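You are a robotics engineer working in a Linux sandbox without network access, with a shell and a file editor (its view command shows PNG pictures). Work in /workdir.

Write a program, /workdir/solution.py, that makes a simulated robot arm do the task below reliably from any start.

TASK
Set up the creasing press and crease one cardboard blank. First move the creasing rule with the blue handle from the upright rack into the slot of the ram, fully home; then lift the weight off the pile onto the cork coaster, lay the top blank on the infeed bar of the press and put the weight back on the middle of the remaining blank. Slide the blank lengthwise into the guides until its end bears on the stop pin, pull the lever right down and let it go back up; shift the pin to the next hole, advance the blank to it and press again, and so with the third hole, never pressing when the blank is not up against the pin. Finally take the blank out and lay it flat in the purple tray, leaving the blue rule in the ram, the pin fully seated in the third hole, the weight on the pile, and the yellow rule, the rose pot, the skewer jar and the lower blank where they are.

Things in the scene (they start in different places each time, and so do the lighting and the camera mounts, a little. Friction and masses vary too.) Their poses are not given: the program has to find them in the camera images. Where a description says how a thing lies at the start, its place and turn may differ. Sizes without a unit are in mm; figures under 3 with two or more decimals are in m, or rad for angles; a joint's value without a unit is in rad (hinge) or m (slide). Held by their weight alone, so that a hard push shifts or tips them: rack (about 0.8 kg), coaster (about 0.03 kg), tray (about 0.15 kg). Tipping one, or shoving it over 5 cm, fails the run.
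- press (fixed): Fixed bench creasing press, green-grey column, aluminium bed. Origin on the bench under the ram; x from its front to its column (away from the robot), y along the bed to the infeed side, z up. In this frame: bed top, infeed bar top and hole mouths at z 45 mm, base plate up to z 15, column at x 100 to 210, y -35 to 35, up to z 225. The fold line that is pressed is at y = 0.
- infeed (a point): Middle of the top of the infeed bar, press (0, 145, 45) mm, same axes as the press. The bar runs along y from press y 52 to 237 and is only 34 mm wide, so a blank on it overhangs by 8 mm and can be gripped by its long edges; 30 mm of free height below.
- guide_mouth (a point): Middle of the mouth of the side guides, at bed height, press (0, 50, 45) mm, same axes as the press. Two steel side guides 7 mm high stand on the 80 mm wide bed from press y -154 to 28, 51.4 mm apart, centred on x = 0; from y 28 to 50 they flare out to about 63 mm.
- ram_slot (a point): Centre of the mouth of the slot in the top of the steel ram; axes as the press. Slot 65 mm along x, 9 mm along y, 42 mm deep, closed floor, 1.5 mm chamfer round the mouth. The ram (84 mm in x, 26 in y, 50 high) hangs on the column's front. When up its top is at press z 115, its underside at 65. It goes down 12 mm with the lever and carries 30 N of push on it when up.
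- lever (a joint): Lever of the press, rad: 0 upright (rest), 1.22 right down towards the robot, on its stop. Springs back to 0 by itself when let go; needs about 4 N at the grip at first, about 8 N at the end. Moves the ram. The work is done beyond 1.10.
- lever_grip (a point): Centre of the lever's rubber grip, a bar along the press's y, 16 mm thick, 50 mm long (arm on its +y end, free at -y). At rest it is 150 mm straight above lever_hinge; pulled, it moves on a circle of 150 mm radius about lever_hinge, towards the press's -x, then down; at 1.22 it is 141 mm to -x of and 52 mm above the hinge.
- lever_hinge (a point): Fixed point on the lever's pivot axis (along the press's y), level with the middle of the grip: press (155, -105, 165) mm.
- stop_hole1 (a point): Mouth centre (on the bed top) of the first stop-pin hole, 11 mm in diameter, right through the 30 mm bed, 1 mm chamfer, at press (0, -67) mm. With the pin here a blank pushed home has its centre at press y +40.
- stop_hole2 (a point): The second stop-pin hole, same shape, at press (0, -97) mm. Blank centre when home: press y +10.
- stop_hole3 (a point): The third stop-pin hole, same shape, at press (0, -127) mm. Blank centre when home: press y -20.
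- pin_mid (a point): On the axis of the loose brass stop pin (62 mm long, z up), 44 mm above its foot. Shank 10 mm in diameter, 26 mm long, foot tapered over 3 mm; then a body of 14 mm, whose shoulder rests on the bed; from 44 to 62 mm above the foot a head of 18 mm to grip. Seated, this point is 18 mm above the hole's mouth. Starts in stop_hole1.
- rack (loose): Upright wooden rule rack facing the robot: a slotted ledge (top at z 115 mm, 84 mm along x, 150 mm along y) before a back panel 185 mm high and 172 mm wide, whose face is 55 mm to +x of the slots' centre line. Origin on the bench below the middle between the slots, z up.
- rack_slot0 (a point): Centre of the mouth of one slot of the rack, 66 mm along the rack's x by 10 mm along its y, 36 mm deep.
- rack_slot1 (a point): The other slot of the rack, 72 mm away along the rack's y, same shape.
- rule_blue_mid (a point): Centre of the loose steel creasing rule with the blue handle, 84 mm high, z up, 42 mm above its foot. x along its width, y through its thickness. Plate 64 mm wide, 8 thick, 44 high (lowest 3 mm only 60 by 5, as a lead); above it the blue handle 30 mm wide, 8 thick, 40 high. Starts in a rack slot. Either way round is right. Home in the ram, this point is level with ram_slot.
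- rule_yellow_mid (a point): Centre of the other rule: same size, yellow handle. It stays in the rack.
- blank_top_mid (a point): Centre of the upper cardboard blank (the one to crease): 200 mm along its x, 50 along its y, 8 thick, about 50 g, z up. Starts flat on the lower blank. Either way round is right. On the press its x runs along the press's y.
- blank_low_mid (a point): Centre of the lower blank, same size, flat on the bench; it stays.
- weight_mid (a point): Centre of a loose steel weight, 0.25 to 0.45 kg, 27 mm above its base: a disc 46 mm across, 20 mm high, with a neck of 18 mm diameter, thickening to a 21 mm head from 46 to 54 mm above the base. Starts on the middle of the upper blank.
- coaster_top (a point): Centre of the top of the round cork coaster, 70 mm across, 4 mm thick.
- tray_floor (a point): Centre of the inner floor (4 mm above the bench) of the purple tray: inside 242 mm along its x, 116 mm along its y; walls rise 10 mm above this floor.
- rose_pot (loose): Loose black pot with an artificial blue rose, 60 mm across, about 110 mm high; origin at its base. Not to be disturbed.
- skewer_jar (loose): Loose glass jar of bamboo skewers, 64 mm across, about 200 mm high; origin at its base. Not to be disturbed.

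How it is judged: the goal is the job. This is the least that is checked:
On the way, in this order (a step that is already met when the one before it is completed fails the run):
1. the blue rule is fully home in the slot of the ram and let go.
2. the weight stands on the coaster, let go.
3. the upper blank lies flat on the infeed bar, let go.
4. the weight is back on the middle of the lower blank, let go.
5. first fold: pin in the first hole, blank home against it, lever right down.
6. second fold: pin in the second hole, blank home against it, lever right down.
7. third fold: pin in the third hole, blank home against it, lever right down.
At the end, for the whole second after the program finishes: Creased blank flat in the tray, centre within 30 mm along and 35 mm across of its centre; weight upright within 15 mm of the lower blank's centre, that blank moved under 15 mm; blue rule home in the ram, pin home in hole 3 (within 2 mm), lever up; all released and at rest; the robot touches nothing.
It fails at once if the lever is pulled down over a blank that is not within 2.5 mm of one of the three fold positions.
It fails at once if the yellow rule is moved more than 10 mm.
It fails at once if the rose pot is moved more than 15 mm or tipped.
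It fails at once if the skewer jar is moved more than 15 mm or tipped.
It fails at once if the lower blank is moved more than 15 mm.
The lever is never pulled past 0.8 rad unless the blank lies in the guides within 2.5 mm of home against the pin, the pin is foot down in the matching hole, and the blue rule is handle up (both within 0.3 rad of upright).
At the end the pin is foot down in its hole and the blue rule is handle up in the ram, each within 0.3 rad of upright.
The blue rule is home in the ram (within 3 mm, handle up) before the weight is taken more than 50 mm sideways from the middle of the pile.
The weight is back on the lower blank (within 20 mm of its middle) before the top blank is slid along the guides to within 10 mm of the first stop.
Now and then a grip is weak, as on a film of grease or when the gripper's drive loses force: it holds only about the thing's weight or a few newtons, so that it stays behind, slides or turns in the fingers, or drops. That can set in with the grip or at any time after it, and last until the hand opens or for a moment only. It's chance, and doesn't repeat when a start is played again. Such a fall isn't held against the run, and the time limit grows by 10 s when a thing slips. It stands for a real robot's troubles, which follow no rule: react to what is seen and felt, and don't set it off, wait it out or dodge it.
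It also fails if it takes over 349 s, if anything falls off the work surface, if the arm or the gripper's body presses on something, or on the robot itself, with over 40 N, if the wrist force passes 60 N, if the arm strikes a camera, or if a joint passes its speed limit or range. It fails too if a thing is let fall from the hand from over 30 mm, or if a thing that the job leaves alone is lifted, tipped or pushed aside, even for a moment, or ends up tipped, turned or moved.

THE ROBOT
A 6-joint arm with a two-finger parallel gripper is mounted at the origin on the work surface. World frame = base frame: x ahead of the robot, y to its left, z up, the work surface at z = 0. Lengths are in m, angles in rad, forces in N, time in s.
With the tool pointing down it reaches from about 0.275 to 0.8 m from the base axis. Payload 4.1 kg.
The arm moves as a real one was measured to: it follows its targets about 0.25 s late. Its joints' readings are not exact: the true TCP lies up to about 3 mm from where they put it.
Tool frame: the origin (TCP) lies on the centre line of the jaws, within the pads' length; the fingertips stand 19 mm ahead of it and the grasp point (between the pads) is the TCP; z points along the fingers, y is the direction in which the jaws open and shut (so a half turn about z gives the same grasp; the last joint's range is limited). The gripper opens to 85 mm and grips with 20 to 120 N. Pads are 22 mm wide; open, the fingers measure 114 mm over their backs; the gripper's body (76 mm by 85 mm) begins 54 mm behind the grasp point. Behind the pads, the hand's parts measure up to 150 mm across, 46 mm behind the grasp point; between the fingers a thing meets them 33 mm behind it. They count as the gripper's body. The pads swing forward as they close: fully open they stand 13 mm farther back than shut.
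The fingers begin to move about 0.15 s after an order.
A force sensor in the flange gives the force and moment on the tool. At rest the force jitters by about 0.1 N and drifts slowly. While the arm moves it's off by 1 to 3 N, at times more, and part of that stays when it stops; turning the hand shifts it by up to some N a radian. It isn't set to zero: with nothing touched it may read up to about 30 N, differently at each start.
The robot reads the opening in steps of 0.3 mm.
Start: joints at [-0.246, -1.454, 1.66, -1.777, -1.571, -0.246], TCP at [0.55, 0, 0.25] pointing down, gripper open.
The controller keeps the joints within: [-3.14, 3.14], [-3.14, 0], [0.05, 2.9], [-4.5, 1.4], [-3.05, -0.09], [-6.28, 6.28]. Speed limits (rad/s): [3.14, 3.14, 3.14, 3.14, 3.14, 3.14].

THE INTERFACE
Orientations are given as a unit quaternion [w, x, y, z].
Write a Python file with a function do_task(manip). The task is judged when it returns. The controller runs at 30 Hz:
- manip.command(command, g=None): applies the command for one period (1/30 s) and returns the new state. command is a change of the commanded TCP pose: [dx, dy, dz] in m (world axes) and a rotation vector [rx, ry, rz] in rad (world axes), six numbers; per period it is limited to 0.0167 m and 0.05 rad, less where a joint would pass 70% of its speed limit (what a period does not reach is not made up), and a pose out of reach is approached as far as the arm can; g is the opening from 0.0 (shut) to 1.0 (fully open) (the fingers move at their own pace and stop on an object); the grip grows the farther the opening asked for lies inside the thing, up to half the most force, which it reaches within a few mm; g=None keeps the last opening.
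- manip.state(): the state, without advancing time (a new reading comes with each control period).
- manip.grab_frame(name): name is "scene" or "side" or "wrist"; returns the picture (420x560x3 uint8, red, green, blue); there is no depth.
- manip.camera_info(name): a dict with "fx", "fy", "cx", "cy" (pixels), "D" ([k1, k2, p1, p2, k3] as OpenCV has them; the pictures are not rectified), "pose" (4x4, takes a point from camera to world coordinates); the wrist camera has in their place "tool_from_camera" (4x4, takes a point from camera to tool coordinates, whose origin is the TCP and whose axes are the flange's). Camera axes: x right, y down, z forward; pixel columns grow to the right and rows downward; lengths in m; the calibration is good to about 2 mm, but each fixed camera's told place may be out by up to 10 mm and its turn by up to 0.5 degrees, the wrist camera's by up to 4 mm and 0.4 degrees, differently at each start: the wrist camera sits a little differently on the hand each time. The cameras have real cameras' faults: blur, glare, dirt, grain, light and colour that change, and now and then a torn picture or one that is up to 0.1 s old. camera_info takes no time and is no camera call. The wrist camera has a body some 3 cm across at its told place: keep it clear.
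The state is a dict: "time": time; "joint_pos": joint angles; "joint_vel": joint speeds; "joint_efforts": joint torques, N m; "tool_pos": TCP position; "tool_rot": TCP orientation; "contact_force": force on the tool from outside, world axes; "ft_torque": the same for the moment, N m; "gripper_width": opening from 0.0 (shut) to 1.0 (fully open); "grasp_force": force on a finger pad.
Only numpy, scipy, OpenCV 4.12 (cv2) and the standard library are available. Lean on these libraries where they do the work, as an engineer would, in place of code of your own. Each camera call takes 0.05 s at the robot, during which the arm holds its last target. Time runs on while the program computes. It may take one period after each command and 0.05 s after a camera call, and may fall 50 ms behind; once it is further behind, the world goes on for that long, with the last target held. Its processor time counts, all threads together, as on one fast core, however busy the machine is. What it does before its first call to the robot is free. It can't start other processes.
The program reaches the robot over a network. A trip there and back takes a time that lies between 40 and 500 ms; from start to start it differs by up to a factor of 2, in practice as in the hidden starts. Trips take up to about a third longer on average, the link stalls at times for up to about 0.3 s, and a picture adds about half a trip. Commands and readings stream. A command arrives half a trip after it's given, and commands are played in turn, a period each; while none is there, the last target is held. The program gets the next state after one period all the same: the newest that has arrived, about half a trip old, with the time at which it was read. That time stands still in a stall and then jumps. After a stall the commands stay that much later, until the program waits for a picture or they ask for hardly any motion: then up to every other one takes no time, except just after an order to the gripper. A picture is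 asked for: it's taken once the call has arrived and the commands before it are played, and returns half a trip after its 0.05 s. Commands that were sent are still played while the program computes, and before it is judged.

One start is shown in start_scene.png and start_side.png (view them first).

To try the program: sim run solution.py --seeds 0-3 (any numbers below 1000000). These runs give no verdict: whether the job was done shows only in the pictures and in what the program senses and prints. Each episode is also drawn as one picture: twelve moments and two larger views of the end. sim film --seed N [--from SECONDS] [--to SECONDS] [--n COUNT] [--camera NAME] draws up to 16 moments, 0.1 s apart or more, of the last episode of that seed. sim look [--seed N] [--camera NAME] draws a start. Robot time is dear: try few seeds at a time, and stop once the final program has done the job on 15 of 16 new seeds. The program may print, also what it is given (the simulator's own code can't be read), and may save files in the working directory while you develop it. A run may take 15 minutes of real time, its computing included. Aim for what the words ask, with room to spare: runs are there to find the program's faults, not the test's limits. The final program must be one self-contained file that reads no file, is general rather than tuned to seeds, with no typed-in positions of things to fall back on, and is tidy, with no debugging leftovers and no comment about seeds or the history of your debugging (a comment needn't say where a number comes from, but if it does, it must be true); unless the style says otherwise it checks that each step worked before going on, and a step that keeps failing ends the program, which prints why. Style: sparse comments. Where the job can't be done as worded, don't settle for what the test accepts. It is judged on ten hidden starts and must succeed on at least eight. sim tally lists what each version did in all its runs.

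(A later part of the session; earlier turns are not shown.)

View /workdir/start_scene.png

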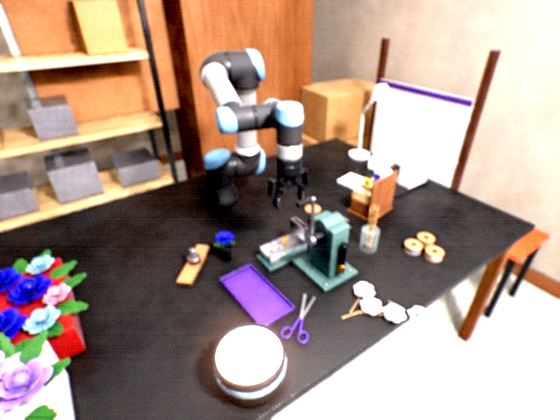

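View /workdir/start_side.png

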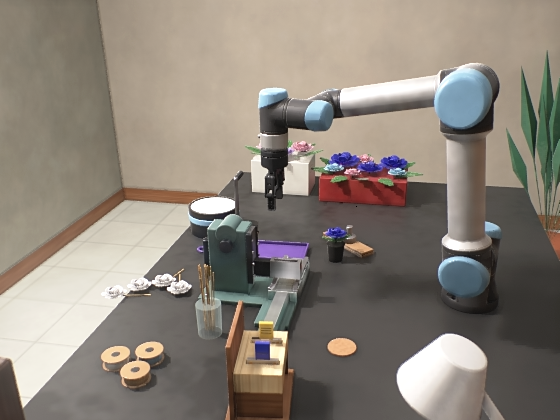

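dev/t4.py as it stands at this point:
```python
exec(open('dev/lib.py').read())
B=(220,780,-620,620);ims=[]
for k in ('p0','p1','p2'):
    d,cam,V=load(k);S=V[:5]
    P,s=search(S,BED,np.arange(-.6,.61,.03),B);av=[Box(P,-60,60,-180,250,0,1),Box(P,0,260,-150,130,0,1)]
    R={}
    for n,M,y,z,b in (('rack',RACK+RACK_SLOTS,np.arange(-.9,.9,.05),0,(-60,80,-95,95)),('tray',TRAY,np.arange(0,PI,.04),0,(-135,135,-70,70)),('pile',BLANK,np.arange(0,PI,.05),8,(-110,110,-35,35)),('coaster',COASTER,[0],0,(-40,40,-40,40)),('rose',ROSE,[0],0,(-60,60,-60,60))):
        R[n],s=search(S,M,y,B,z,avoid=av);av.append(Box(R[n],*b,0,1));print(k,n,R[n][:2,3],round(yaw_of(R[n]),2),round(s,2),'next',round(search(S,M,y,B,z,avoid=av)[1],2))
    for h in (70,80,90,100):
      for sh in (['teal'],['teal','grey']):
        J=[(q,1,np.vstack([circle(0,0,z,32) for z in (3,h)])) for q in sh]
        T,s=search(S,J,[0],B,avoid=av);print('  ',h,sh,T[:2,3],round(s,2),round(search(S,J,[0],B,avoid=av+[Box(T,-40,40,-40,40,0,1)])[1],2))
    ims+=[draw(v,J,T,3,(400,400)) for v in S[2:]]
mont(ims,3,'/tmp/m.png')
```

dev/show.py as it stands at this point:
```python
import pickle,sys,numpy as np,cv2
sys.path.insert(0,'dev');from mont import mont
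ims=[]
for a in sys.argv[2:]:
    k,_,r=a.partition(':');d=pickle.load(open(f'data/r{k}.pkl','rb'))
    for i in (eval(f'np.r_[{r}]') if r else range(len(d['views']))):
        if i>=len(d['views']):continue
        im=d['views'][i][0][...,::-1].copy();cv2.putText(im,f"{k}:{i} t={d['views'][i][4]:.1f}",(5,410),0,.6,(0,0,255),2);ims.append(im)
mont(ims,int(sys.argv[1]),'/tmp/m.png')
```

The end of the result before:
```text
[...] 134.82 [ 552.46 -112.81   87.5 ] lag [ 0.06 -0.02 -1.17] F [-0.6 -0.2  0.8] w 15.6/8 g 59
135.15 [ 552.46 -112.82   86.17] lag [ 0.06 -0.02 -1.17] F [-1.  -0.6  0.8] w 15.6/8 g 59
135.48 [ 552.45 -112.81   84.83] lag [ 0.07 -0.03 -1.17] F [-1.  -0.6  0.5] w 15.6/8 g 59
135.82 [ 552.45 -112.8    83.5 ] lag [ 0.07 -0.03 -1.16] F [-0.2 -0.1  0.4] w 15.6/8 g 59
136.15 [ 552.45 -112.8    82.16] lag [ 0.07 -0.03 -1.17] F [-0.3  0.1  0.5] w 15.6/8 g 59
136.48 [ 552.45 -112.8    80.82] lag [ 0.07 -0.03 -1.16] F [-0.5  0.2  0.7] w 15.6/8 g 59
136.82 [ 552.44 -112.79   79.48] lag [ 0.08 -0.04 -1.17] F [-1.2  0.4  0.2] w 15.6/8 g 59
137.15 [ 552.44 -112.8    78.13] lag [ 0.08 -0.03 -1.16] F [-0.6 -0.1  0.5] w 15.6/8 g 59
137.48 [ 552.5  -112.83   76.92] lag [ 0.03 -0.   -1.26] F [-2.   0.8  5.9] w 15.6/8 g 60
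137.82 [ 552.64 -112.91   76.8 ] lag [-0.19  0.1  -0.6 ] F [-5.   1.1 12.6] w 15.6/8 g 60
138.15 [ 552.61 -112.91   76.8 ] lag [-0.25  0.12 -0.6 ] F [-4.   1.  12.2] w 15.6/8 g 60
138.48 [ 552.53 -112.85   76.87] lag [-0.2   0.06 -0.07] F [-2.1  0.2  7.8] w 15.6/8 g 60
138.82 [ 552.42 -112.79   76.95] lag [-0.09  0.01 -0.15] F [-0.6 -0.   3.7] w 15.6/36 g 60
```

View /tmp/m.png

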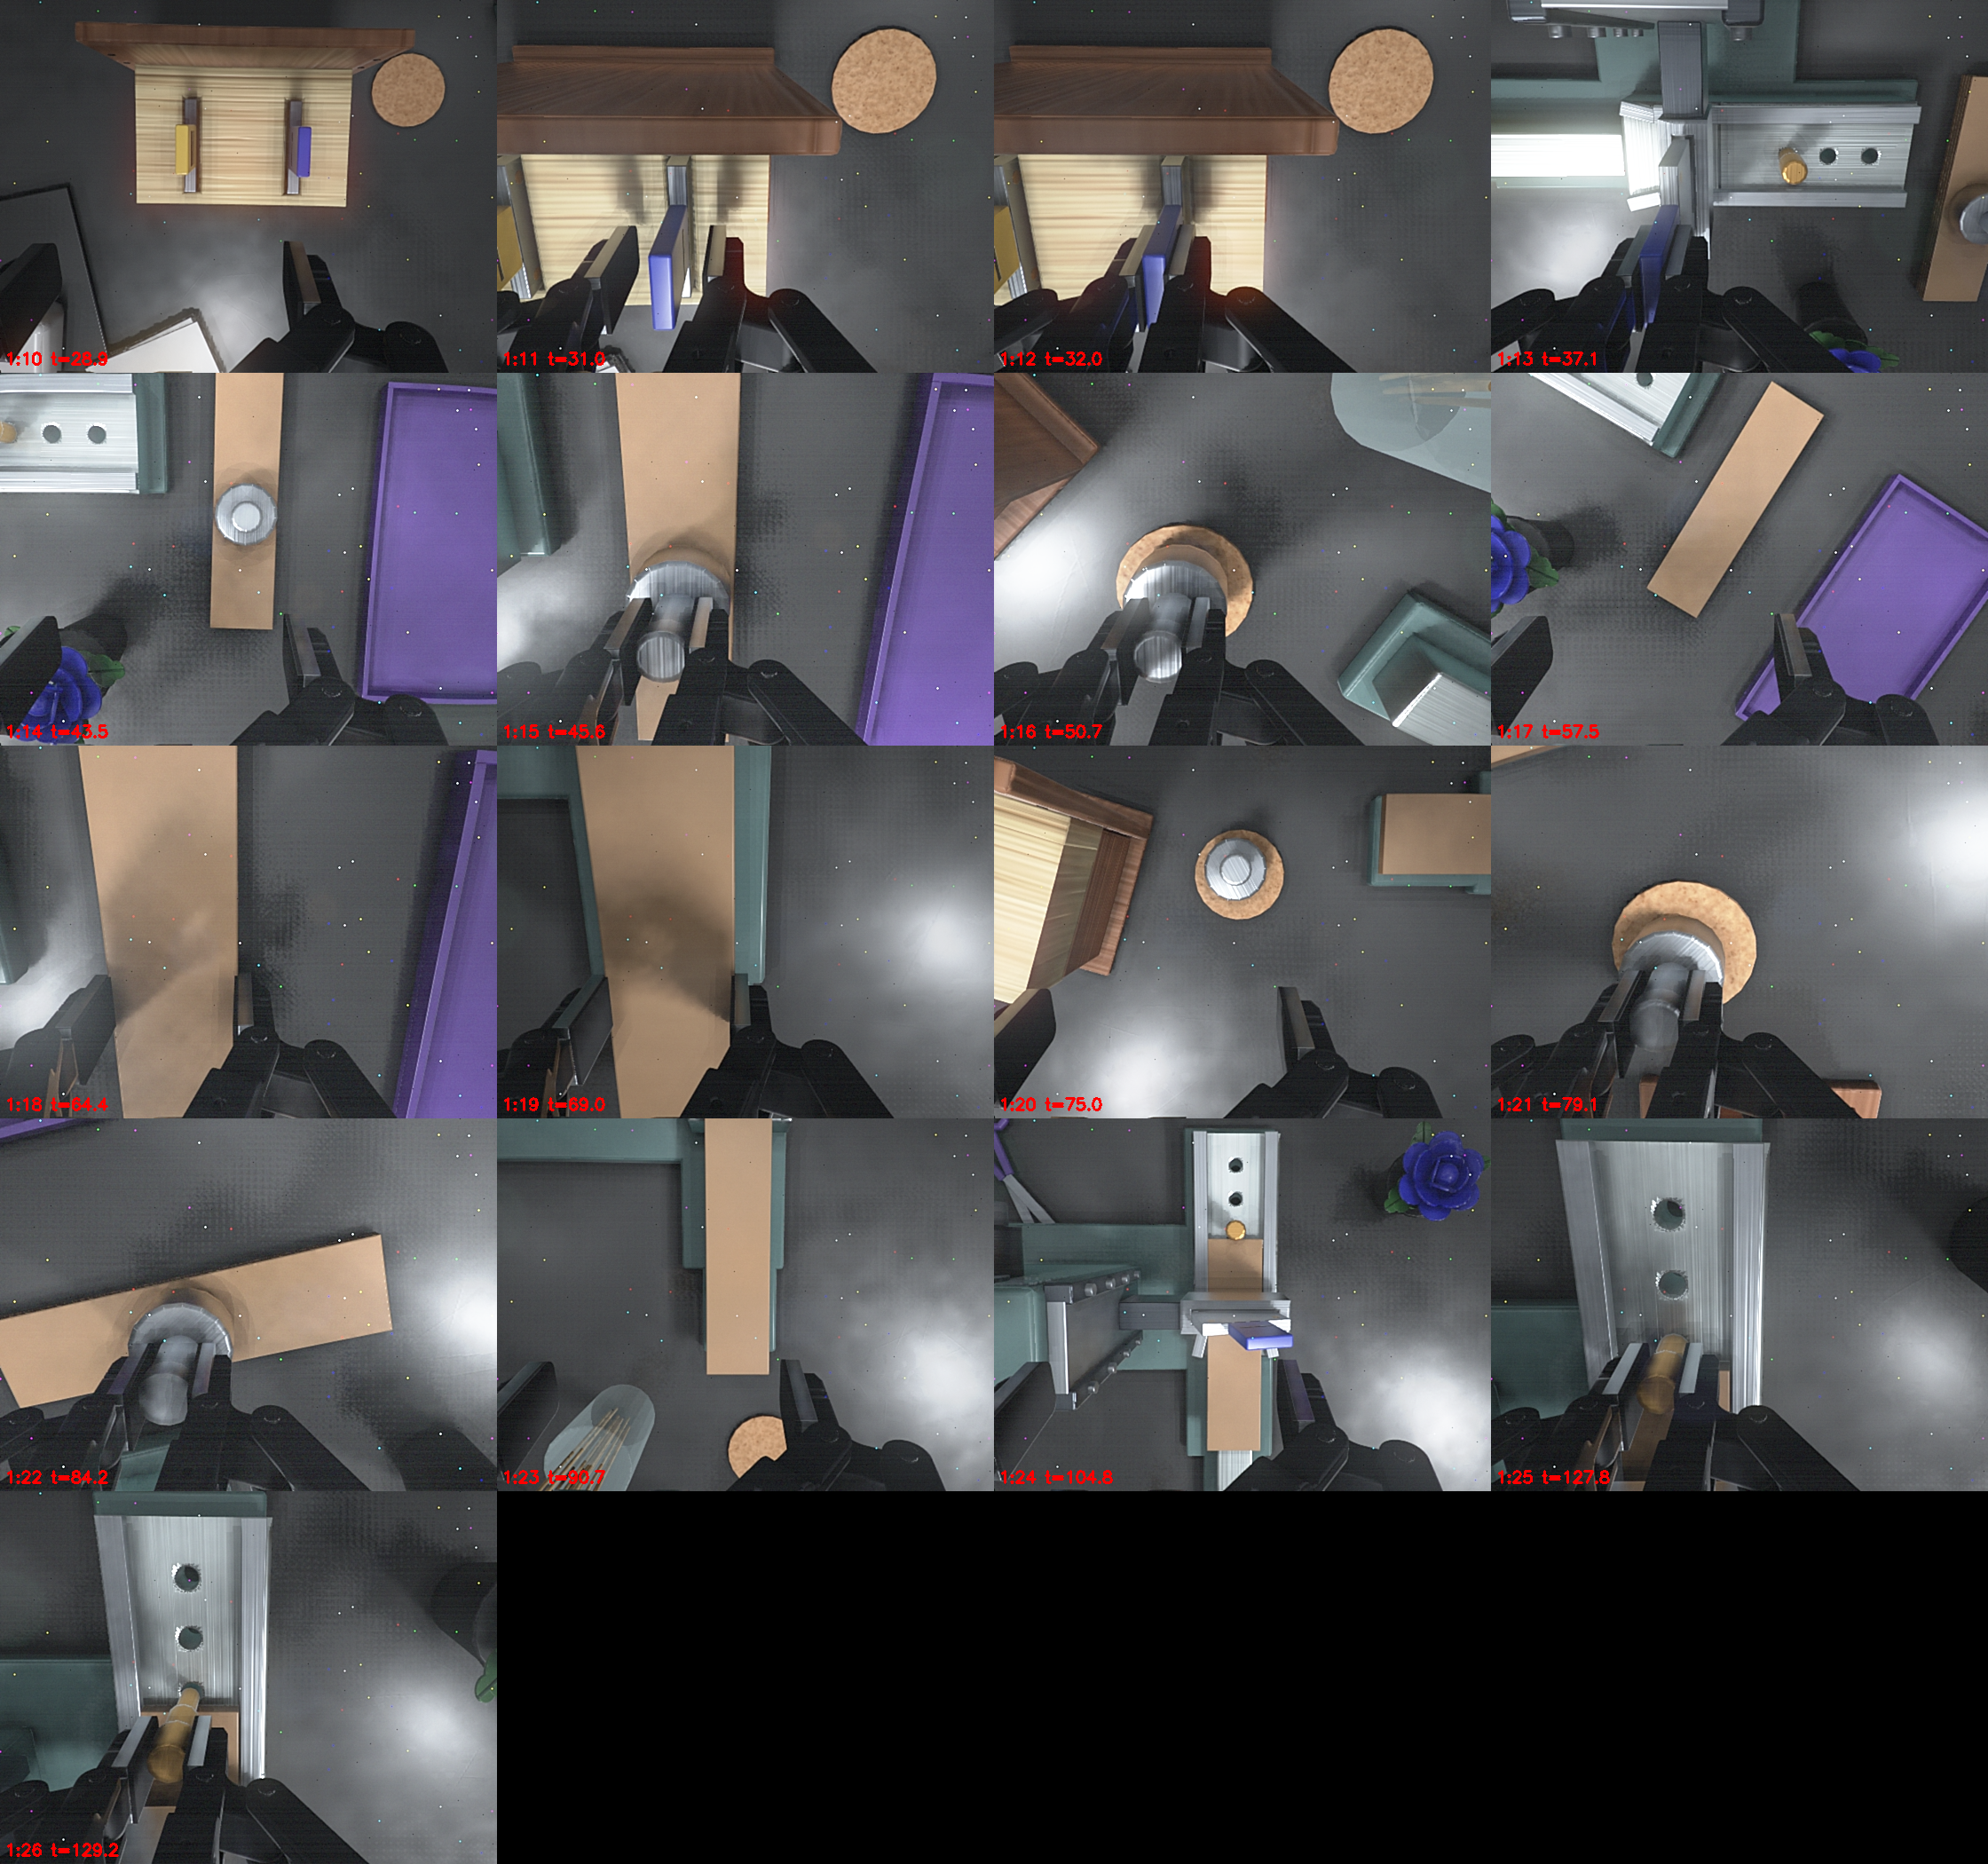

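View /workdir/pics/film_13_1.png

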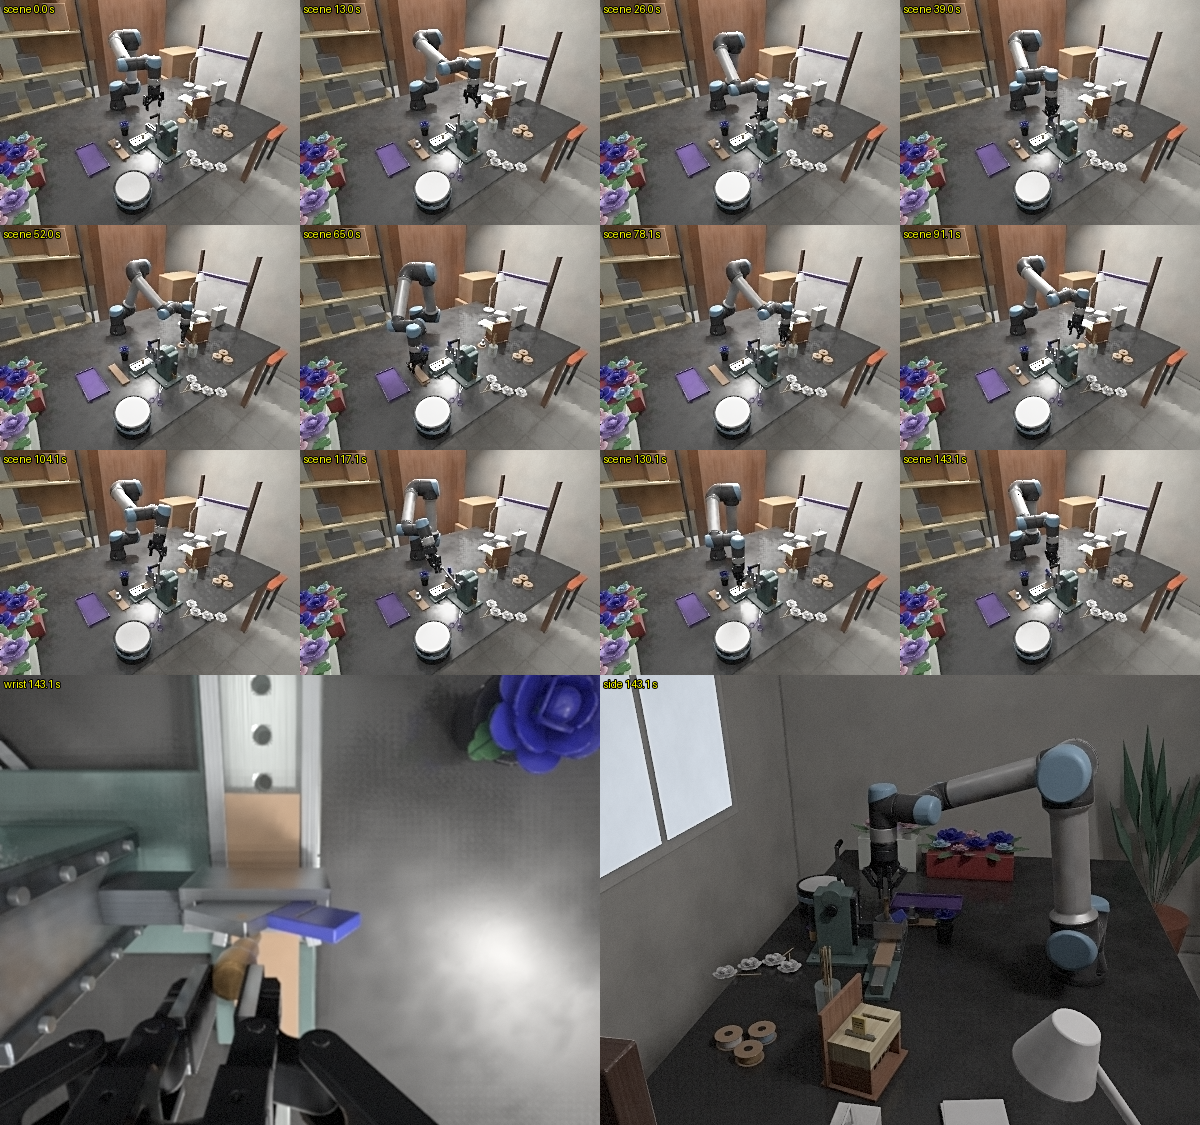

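```bash
cd /workdir; cp data/r1.pkl data/a1.pkl; cat > dev/t5.py <<'E'
exec(open('dev/lib.py').read())
d,cam,V=load('a1');S=np.array(d['st'])
n=d['notes'][0];P=n[2];cam.mount=n[4]
sol=[Box(P,-41,90,-12,12,65,110),Box(P,-10,10,-77,-57,45,81)]
def q(i):
    t=d['views'][i][4];k=np.searchsorted(S[:,0],t);return S[k,-6:], np.sign(S[k-1,-6:]-S[k-18,-6:])
for i in (5,6,7,8,9,13,24,25,26):
    Q,s=fit([V[i]],PRESS if i<10 else BED,P,[3,3,0,0,0,.003],solids=sol);print(i,inside(P,at(Q,(0,-60,45)))-(0,-60,45),round(np.degrees(yaw_of(Q)-yaw_of(P)),2),round(s,2),*q(i))
R=d['notes'][1][2]
for i in (10,11,12):
    Q,s=fit([V[i]],RACK[:1],R,[3,3,0,0,0,.003],(10,6,3));print(i,inside(R,Q[:3,3]),s,*q(i))
H=np.vstack([p[2] for p in RACK]+[rectangle(-15,15,y-4,y+4,163) for y in(-36,36)]+[rectangle(-32,32,y-4,y+4,123) for y in(-36,36)])
def F(w): return np.vstack([rectangle(-11,11,s*w/2,s*(w/2+7),tip_ahead(w)+dz,1.5) for s in(-1,1) for dz in (0,-37)])
RU=np.vstack([rectangle(-32,32,-4,4,25,2),rectangle(-32,32,-4,4,66,2),rectangle(-15,15,-4,4,25,2),rectangle(-15,15,-4,4,-15,2)])
c=lambda im:im[300:1200,300:1000]
ims=[c(draw(V[11],H,R,3)),c(draw(V[11],F(V[11].opening),V[11].tool,3)),c(draw(V[12],RU,V[12].tool,3)),c(draw(V[13],RU,V[13].tool,3)),c(draw(V[13],PRESS,P,3)),draw(V[14],WEIGHT,d['notes'][2][2],5,(700,900))]
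mont(ims,3,'/tmp/m.png')
E
OMP_NUM_THREADS=1 python3 dev/t5.py
```

View /tmp/m.png

```text
5 [-1.47 -0.01 -0.  ] -0.01 0.51 [ 0.04 -1.4   1.7  -1.86 -1.57  1.55] [-1.  1.  1. -1.  1. -1.]
6 [ 0.02  0.18 -0.  ] -0.04 0.75 [-0.38 -1.46  1.76 -1.87 -1.57  1.13] [-1.  1. -1.  1.  1. -1.]
7 [0.21 0.08 0.  ] -0.07 0.85 [-0.34 -1.48  1.79 -1.87 -1.57 -0.4 ] [ 1. -1.  1. -1. -1. -1.]
8 [-0.16 -0.17 -0.  ] -0.02 0.89 [-0.36 -1.47  1.77 -1.87 -1.57 -1.99] [-1.  1. -1.  1.  0. -1.]
9 [ 0.28  0.   -0.  ] 0.06 0.45 [-0.03 -1.42  1.72 -1.87 -1.57 -1.66] [ 1.  1. -1.  1. -1.  1.]
13 [ 0.14  0.13 -0.  ] -0.02 0.74 [-0.28 -1.42  1.79 -1.94 -1.57 -0.34] [-1.  1.  1. -1.  0. -1.]
24 [ 0.32  0.43 -0.  ] -0.0 0.92 [-0.17 -1.4   1.6  -1.82 -1.78  1.33] [-1.  1. -1. -1. -1. -1.]
25 [-0.82 -0.54 -0.  ] 0.01 0.9 [-0.39 -1.26  1.92 -2.23 -1.57  1.11] [ 1. -1. -1. -1.  1.  0.]
26 [-0.71 -0.52 -0.  ] 0.02 0.98 [-0.39 -1.3   1.88 -2.15 -1.57  1.11] [ 0. -1. -1.  1.  0.  0.]
10 [ 0.14 -0.    0.  ] 1.0 [ 0.74 -1.16  1.34 -1.88 -1.75  0.94] [ 1.  1. -1.  1. -1.  1.]
11 [-0.   -0.85  0.  ] 0.4166666666666667 [ 0.56 -1.13  1.51 -1.95 -1.57  0.79] [-1.  1.  1. -1.  1.  0.]
12 [ 0.   -0.86  0.  ] 0.4166666666666667 [ 0.56 -1.13  1.51 -1.95 -1.57  0.79] [ 0. -1. -1. -1.  1.  0.]
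Traceback (most recent call last):
  File "/workdir/dev/t5.py", line 16, in <module>
    ims=[c(draw(V[11],H,R,3)),c(draw(V[11],F(V[11].opening),V[11].tool,3)),c(draw(V[12],RU,V[12].tool,3)),c(draw(V[13],RU,V[13].tool,3)),c(draw(V[13],PRESS,P,3)),draw(V[14],WEIGHT,d['notes'][2][2],5,(700,900))]
                                             ^^^^^^^^^^^^^
AttributeError: 'View' object has no attribute 'opening'
```

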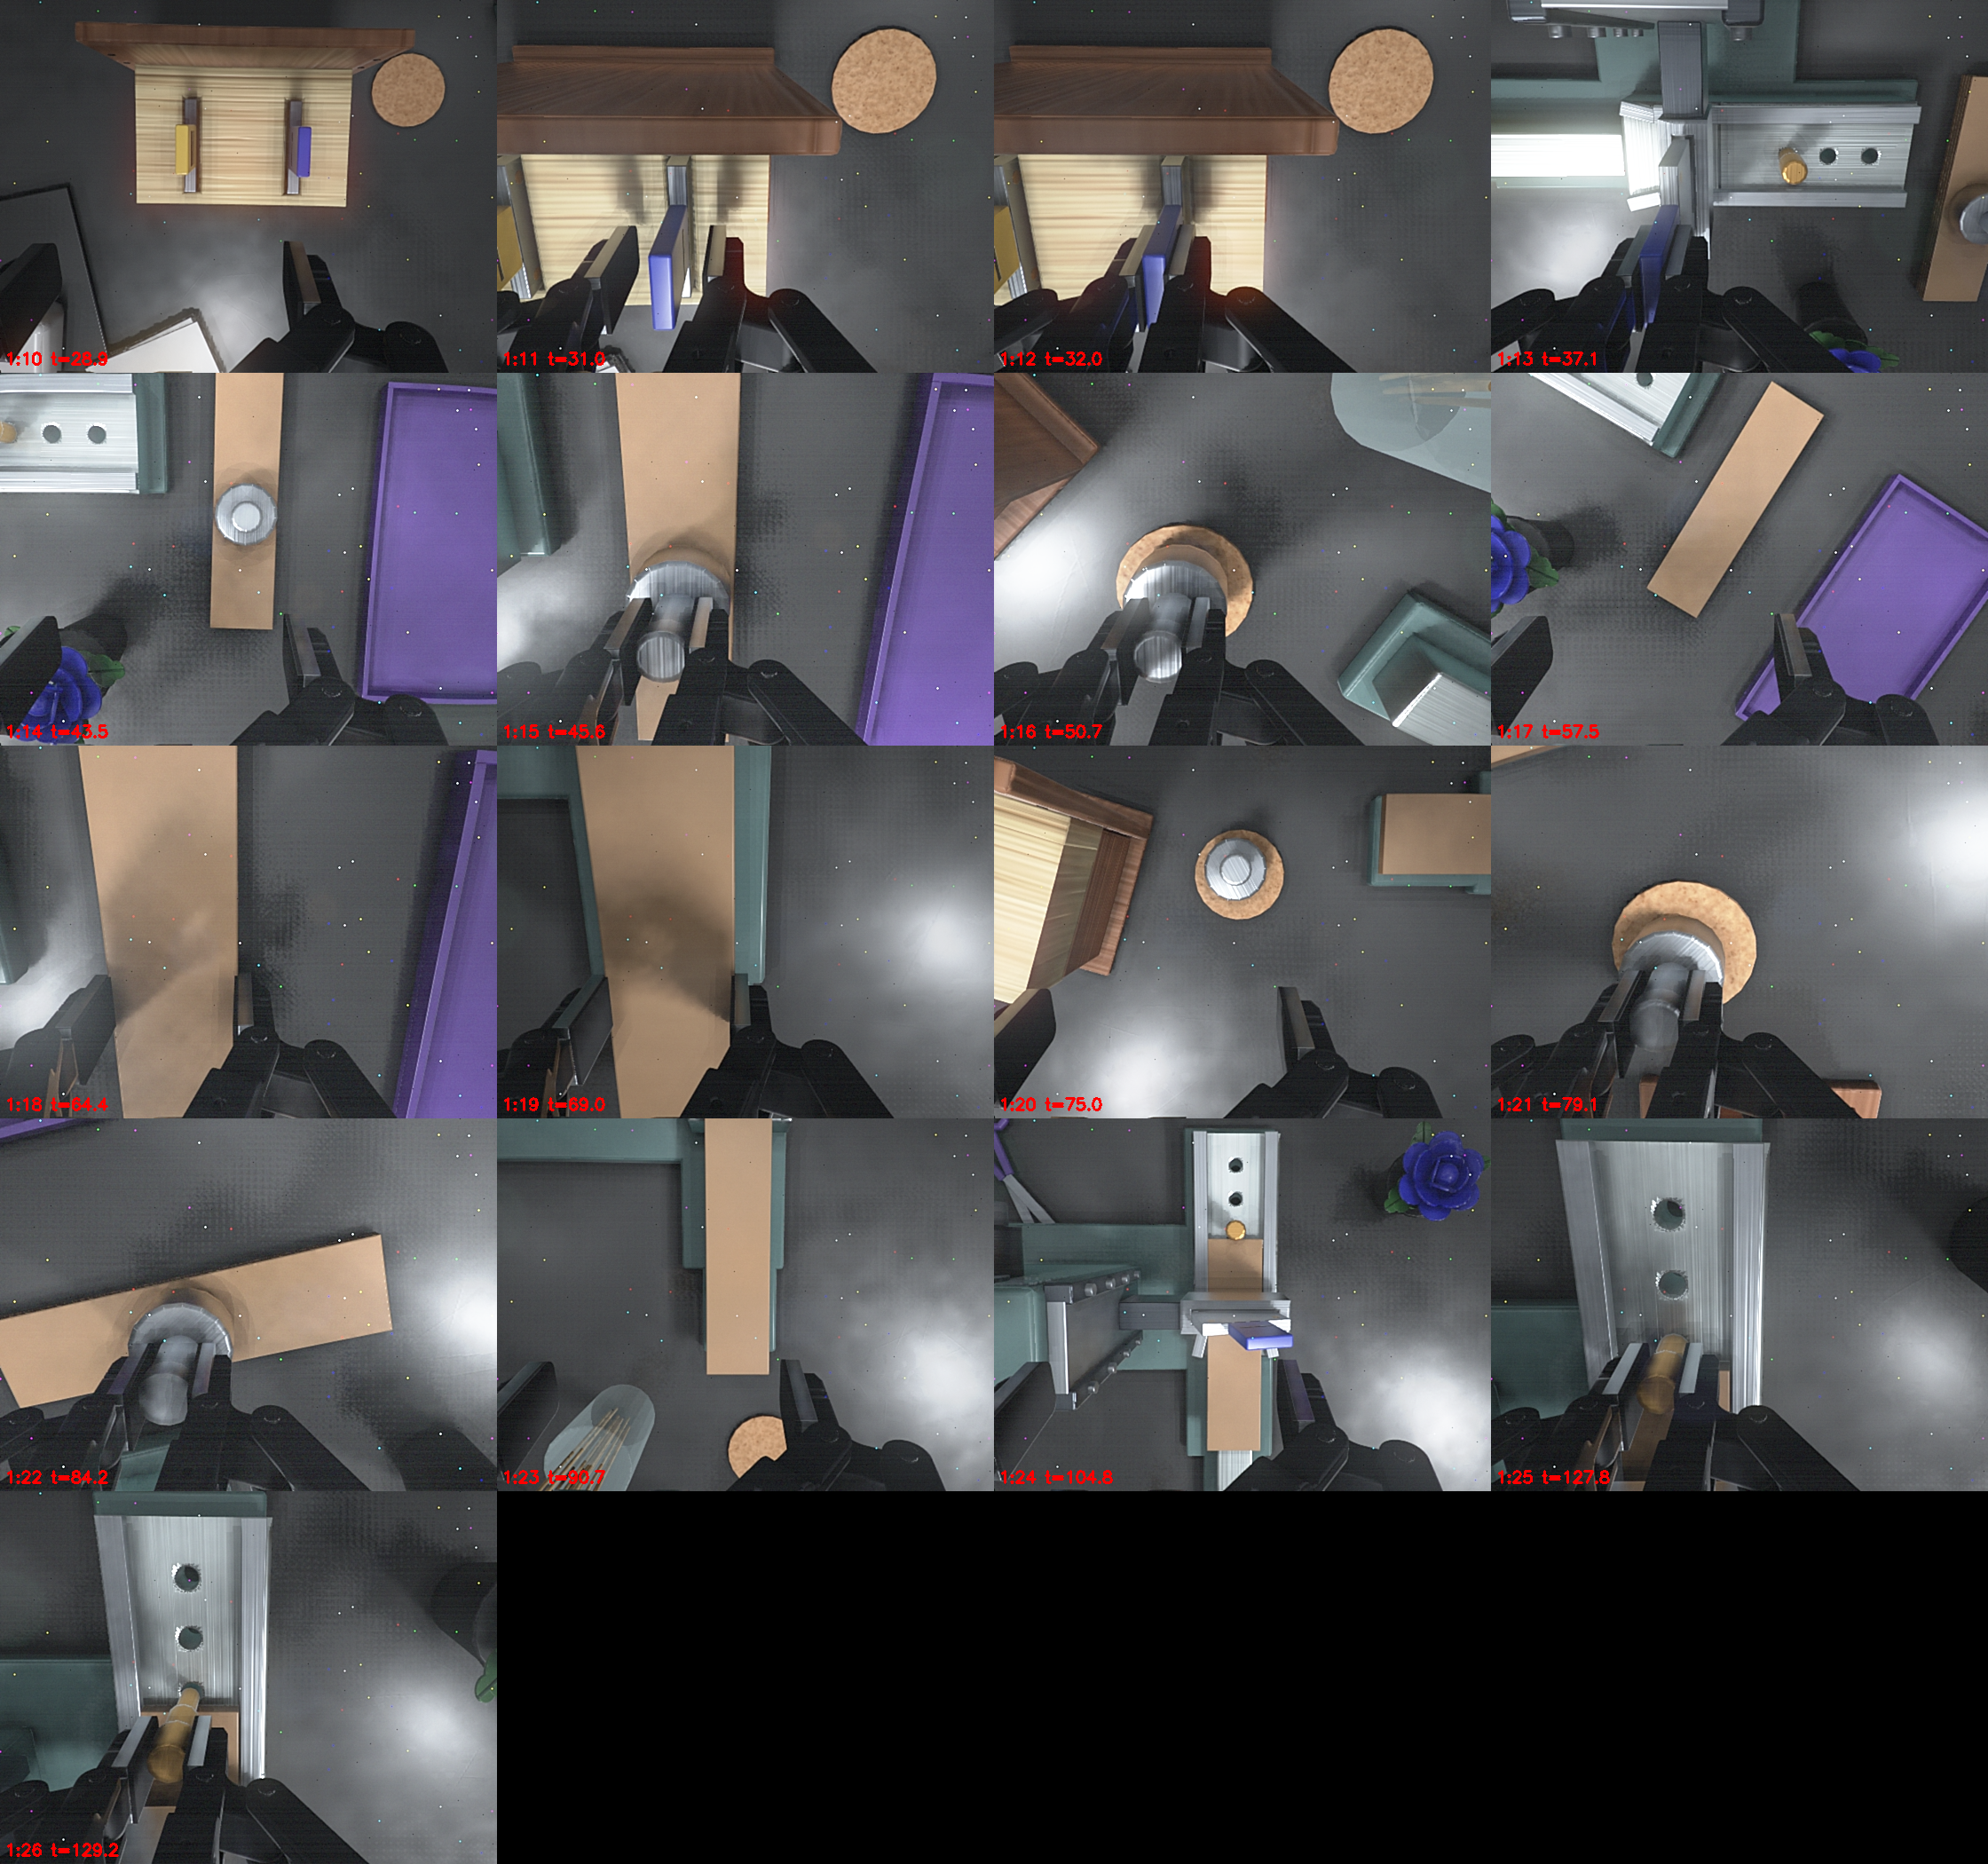

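```bash
cd /workdir; sed -i 's/V\[11\].opening/30/' dev/t5.py; OMP_NUM_THREADS=1 python3 dev/t5.py | tail -1
```

View /tmp/m.png

```text
12 [ 0.   -0.86  0.  ] 0.4166666666666667 [ 0.56 -1.13  1.51 -1.95 -1.57  0.79] [ 0. -1. -1. -1.  1.  0.]
```

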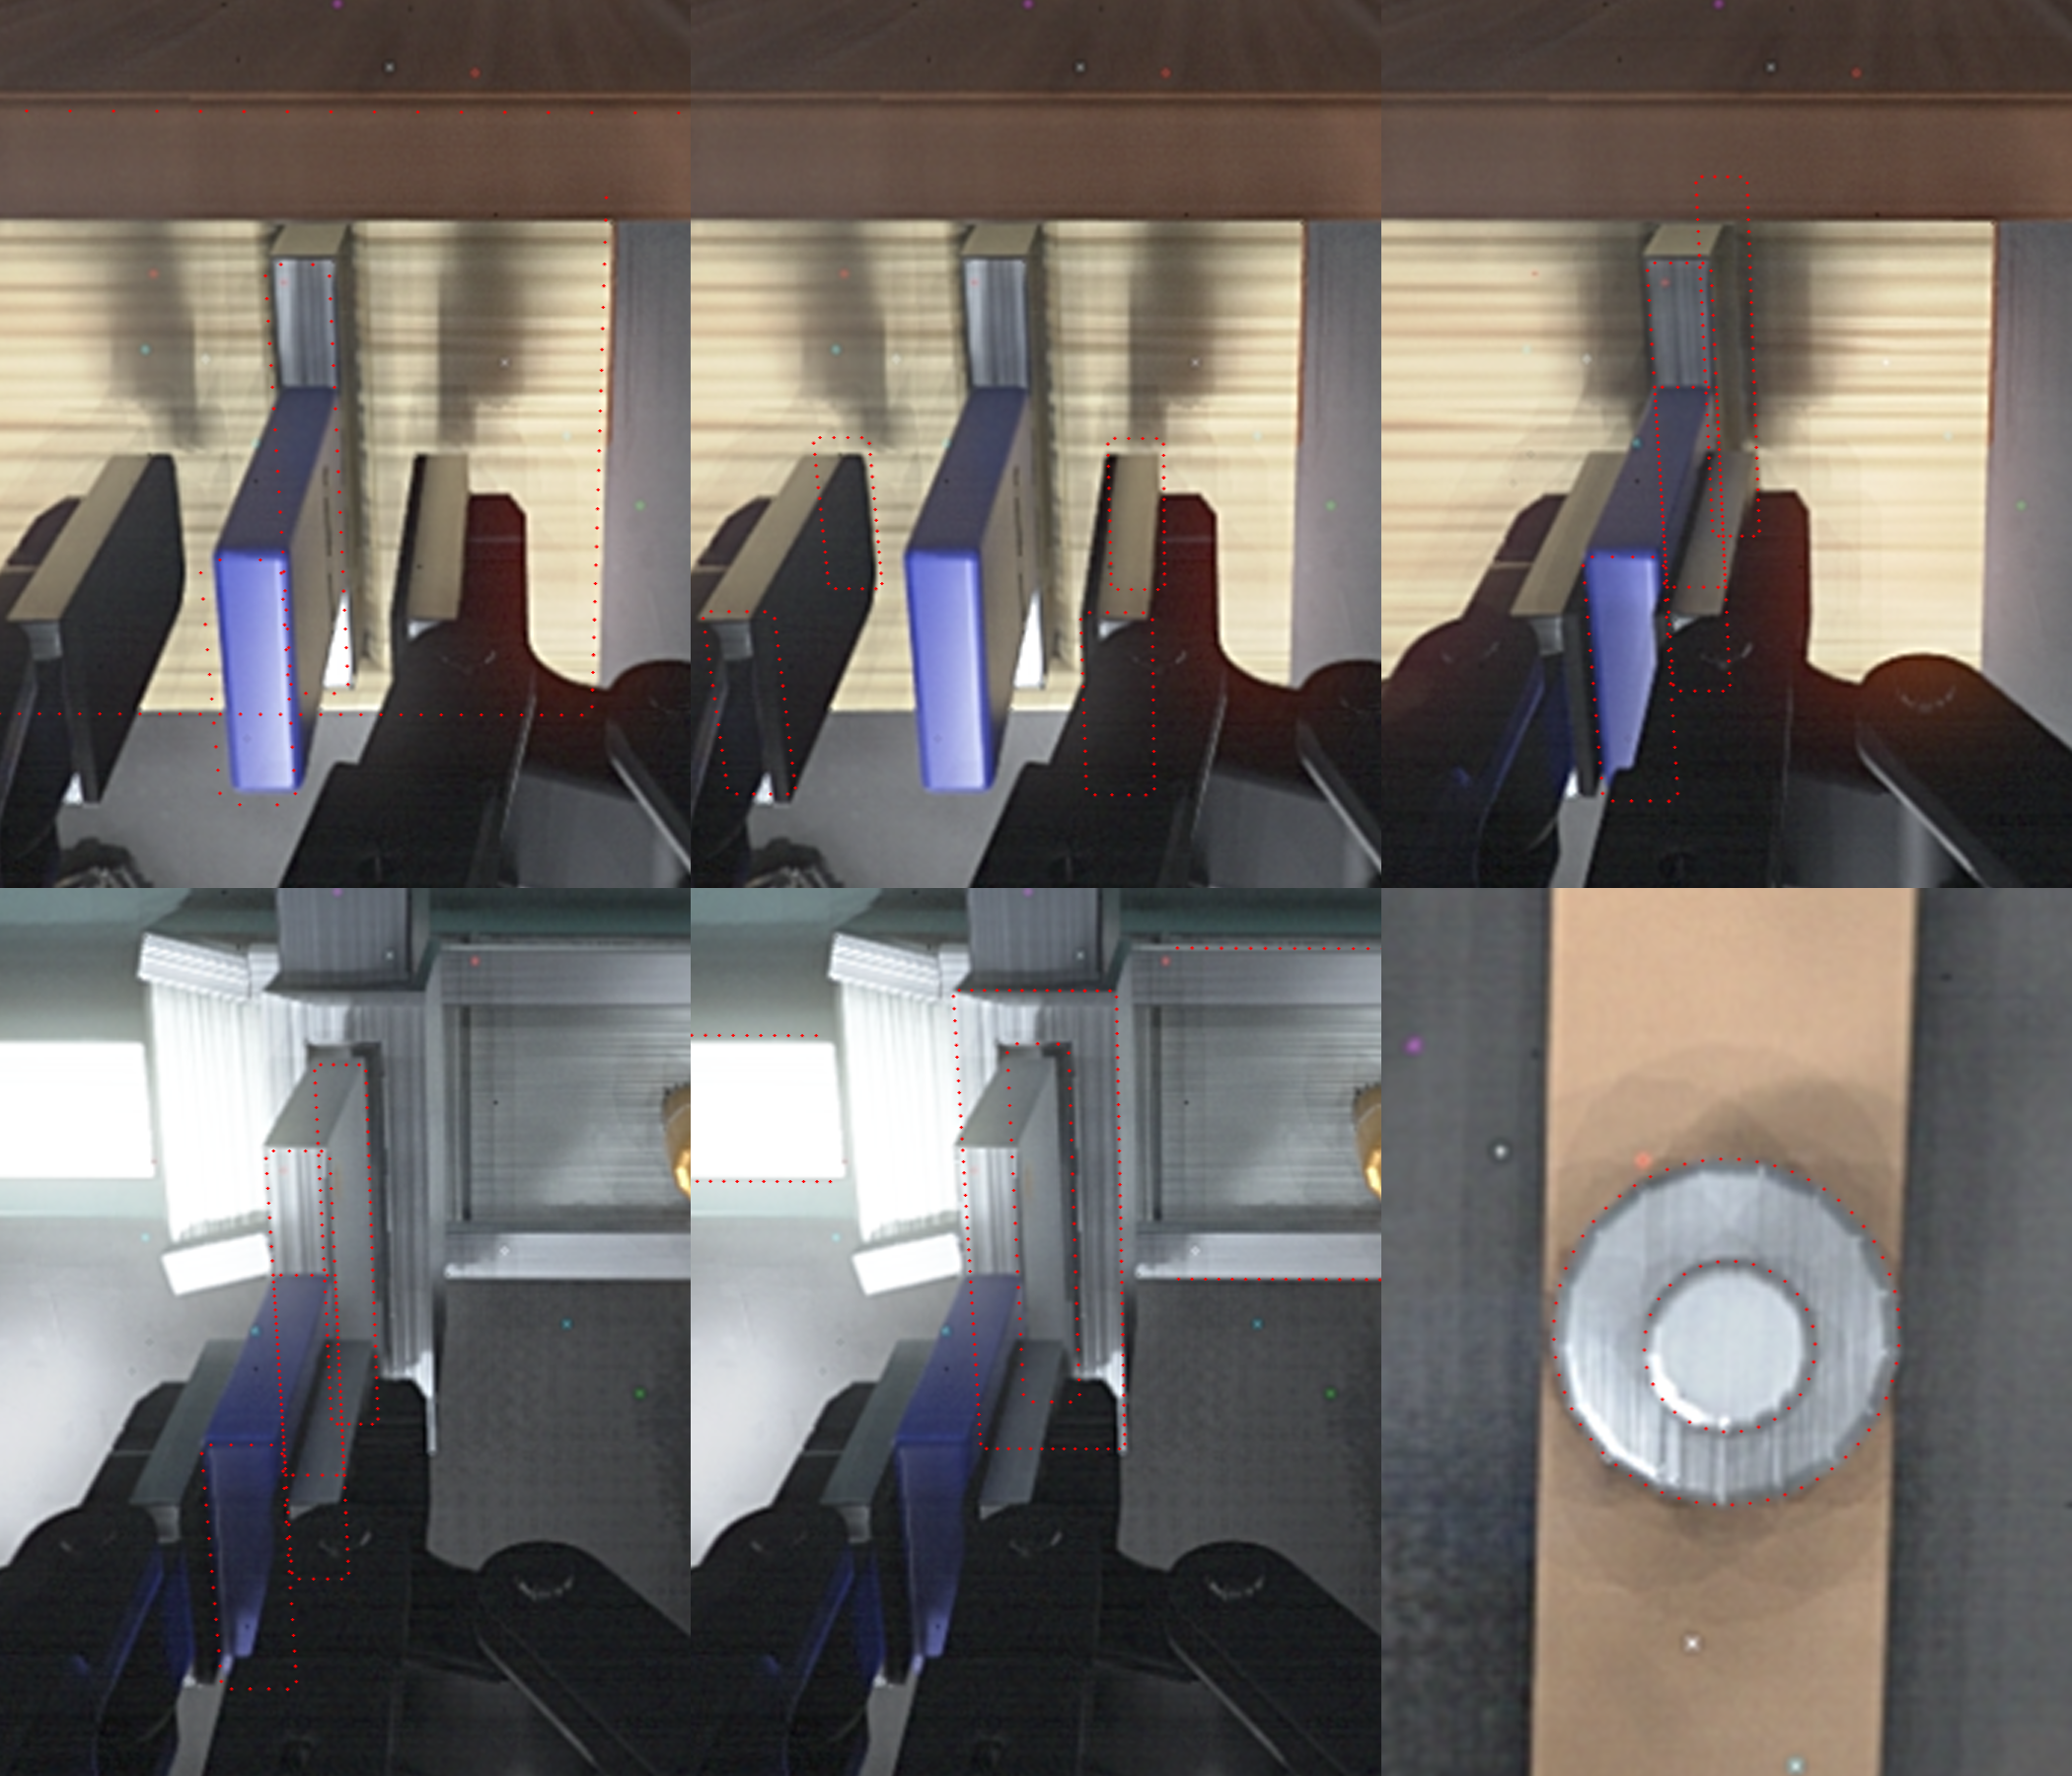

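```bash
cd /workdir; cat > dev/t6.py <<'E'
exec(open('dev/lib.py').read())
def ft(S,t0,t1):
    a,b=[S[(S[:,0]>t)&(S[:,0]<t+.25)].mean(0) for t in (t0,t1)];return (b-a)[7:10],1000*(b-a)[16:19]
d,cam,V=load('p0');print('touch',*ft(np.array(d['st']),36.5,37.4))
d,cam,V=load('a1');S=np.array(d['st']);print('rule',*ft(S,38.9,40),'pin',*ft(S,137,137.9),'free',*ft(S,131,136),*ft(S,37.5,38.9))
G={'bar+':('red',1,chain([(17,56),(17,237)],45)),'bar-':('red',1,chain([(-17,237),(-17,56)],45)),'barend':('red',1,chain([(15,237),(-15,237)],45)),
'g+':('red',1,chain([(37.7,-154),(37.7,-20)],52)),'g-':('red',1,chain([(-37.7,-20),(-37.7,-154)],52)),'end':('red',1,chain([(-25,-154),(25,-154)],45)),'holes':BED[1]}
for nm,(x,y,z,sg) in dict(ram=(42,13,115,0),slot=(33,5,114,-1)).items():
    c=[(-x,-y),(x,-y),(x,y),(-x,y),(-x,-y)]
    for i,s in enumerate(('y-','x+','y+','x-')):G[nm+s]=('red',sg,chain(c[i:i+2],z,1.5))
print(' '*6+''.join('%7s'%g for g in G))
for k,idx in (('a1',(5,6,7,8,9)),('p0',(5,6,7,8,11)),('p2',(5,6,7,8,11))):
    d,cam,V=load(k);vs=[V[i] for i in idx]
    P,s=search(V[:5],BED,np.arange(-.6,.61,.03),(220,780,-620,620))
    st=[search([v],PRESS,yaw_of(P)+np.arange(-.03,.031,.015),around(P[:3,3],15),scale=1.5)[0] for v in vs]
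    sol=[Box(P,-41,90,-12,12,65,110),Box(P,-10,10,-77,-57,45,81)]
    Q,sh=fit(vs,PRESS,P,[10,10,2,.002,.002,.1],(6,6,5,5,5),sol,[2,2,2,.004,.004,.004],st)
    for i,v in zip(idx,vs):
        o=''
        for g in G.values():
            _,p,px,n,_=match_edges(v,g,Q,5,sol)
            o+='%7.1f'%np.median(((v.project(at(Q,p))-px)*n).sum(1)*inside(v.eye(),at(Q,p))[:,2]/426) if len(p)>3 else ' '*7
        print('%s %3d'%(k,i)+o)
E
OMP_NUM_THREADS=1 python3 dev/t6.py
```

```text
touch [-16.3    1.37  31.57] [ 515.6  4631.5   -13.25]
rule [-1.72  0.08  8.44] [  1.19 195.35   4.88] pin [-4.26  1.   11.64] [ 337.35 1145.13   -8.35] free [-0.18 -0.14  0.27] [28.12 65.8   3.84] [-0.02  0.25  0.06] [ 0.04 -2.55  5.54]
         bar+   bar- barend     g+     g-    end  holes  ramy-  ramx+  ramy+  ramx- sloty- slotx+ sloty+ slotx-
a1   5   -1.2   -0.7   -0.1                                                                                    
a1   6    0.1                  0.0    1.2           0.2    0.1    0.7    0.4   -0.3    0.1    0.5    1.1    0.6
a1   7   -1.8   -0.9          -0.5   -0.7    0.2    0.3    0.0    0.2    0.4   -1.0    0.6    0.3    1.8    1.5
a1   8                        -0.6   -0.4           0.4    0.3    0.0    0.0    0.2    0.7    0.3    0.9    0.9
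a1   9   -1.8   -0.8                                                                                           
p0   5    0.6                  0.0    1.7          -0.6    0.5    0.2    0.2    0.0    0.1   -0.1    0.1   -0.1
p0   6   -0.5   -0.5           0.3   -0.3   -0.1   -0.0    0.2   -0.3    0.1    0.1   -1.2    0.1    0.8    0.4
p0   7    0.1   -0.7           0.0    0.3          -0.5    0.9    0.0   -0.0   -0.4    0.3    0.4    0.3   -0.3
p0   8    0.0   -0.0           0.1    2.2    0.6   -0.5    0.4    0.1    0.5   -0.1    0.4    0.1    0.6   -0.3
p0  11   -0.2   -0.1                                                                                           
p2   5   -0.2   -1.4          -0.2   -0.4           0.1    0.5   -1.0    1.1   -1.5   -0.3    1.1    1.4   -0.1
p2   6   -1.0   -0.9           1.7   -0.3    0.3    0.3    0.0   -0.1    0.0   -1.2    0.2    0.7    1.1    1.0
p2   7   -0.7   -1.3           0.1   -0.2           0.2    0.4   -0.9   -0.1   -1.2    0.0    0.5    0.8    0.7
p2   8   -0.7   -1.0          -0.3    1.0    0.6    0.3    0.3    0.1    0.1   -0.5    0.3    0.7    0.9    0.6
p2  11   -1.4   -0.4
```

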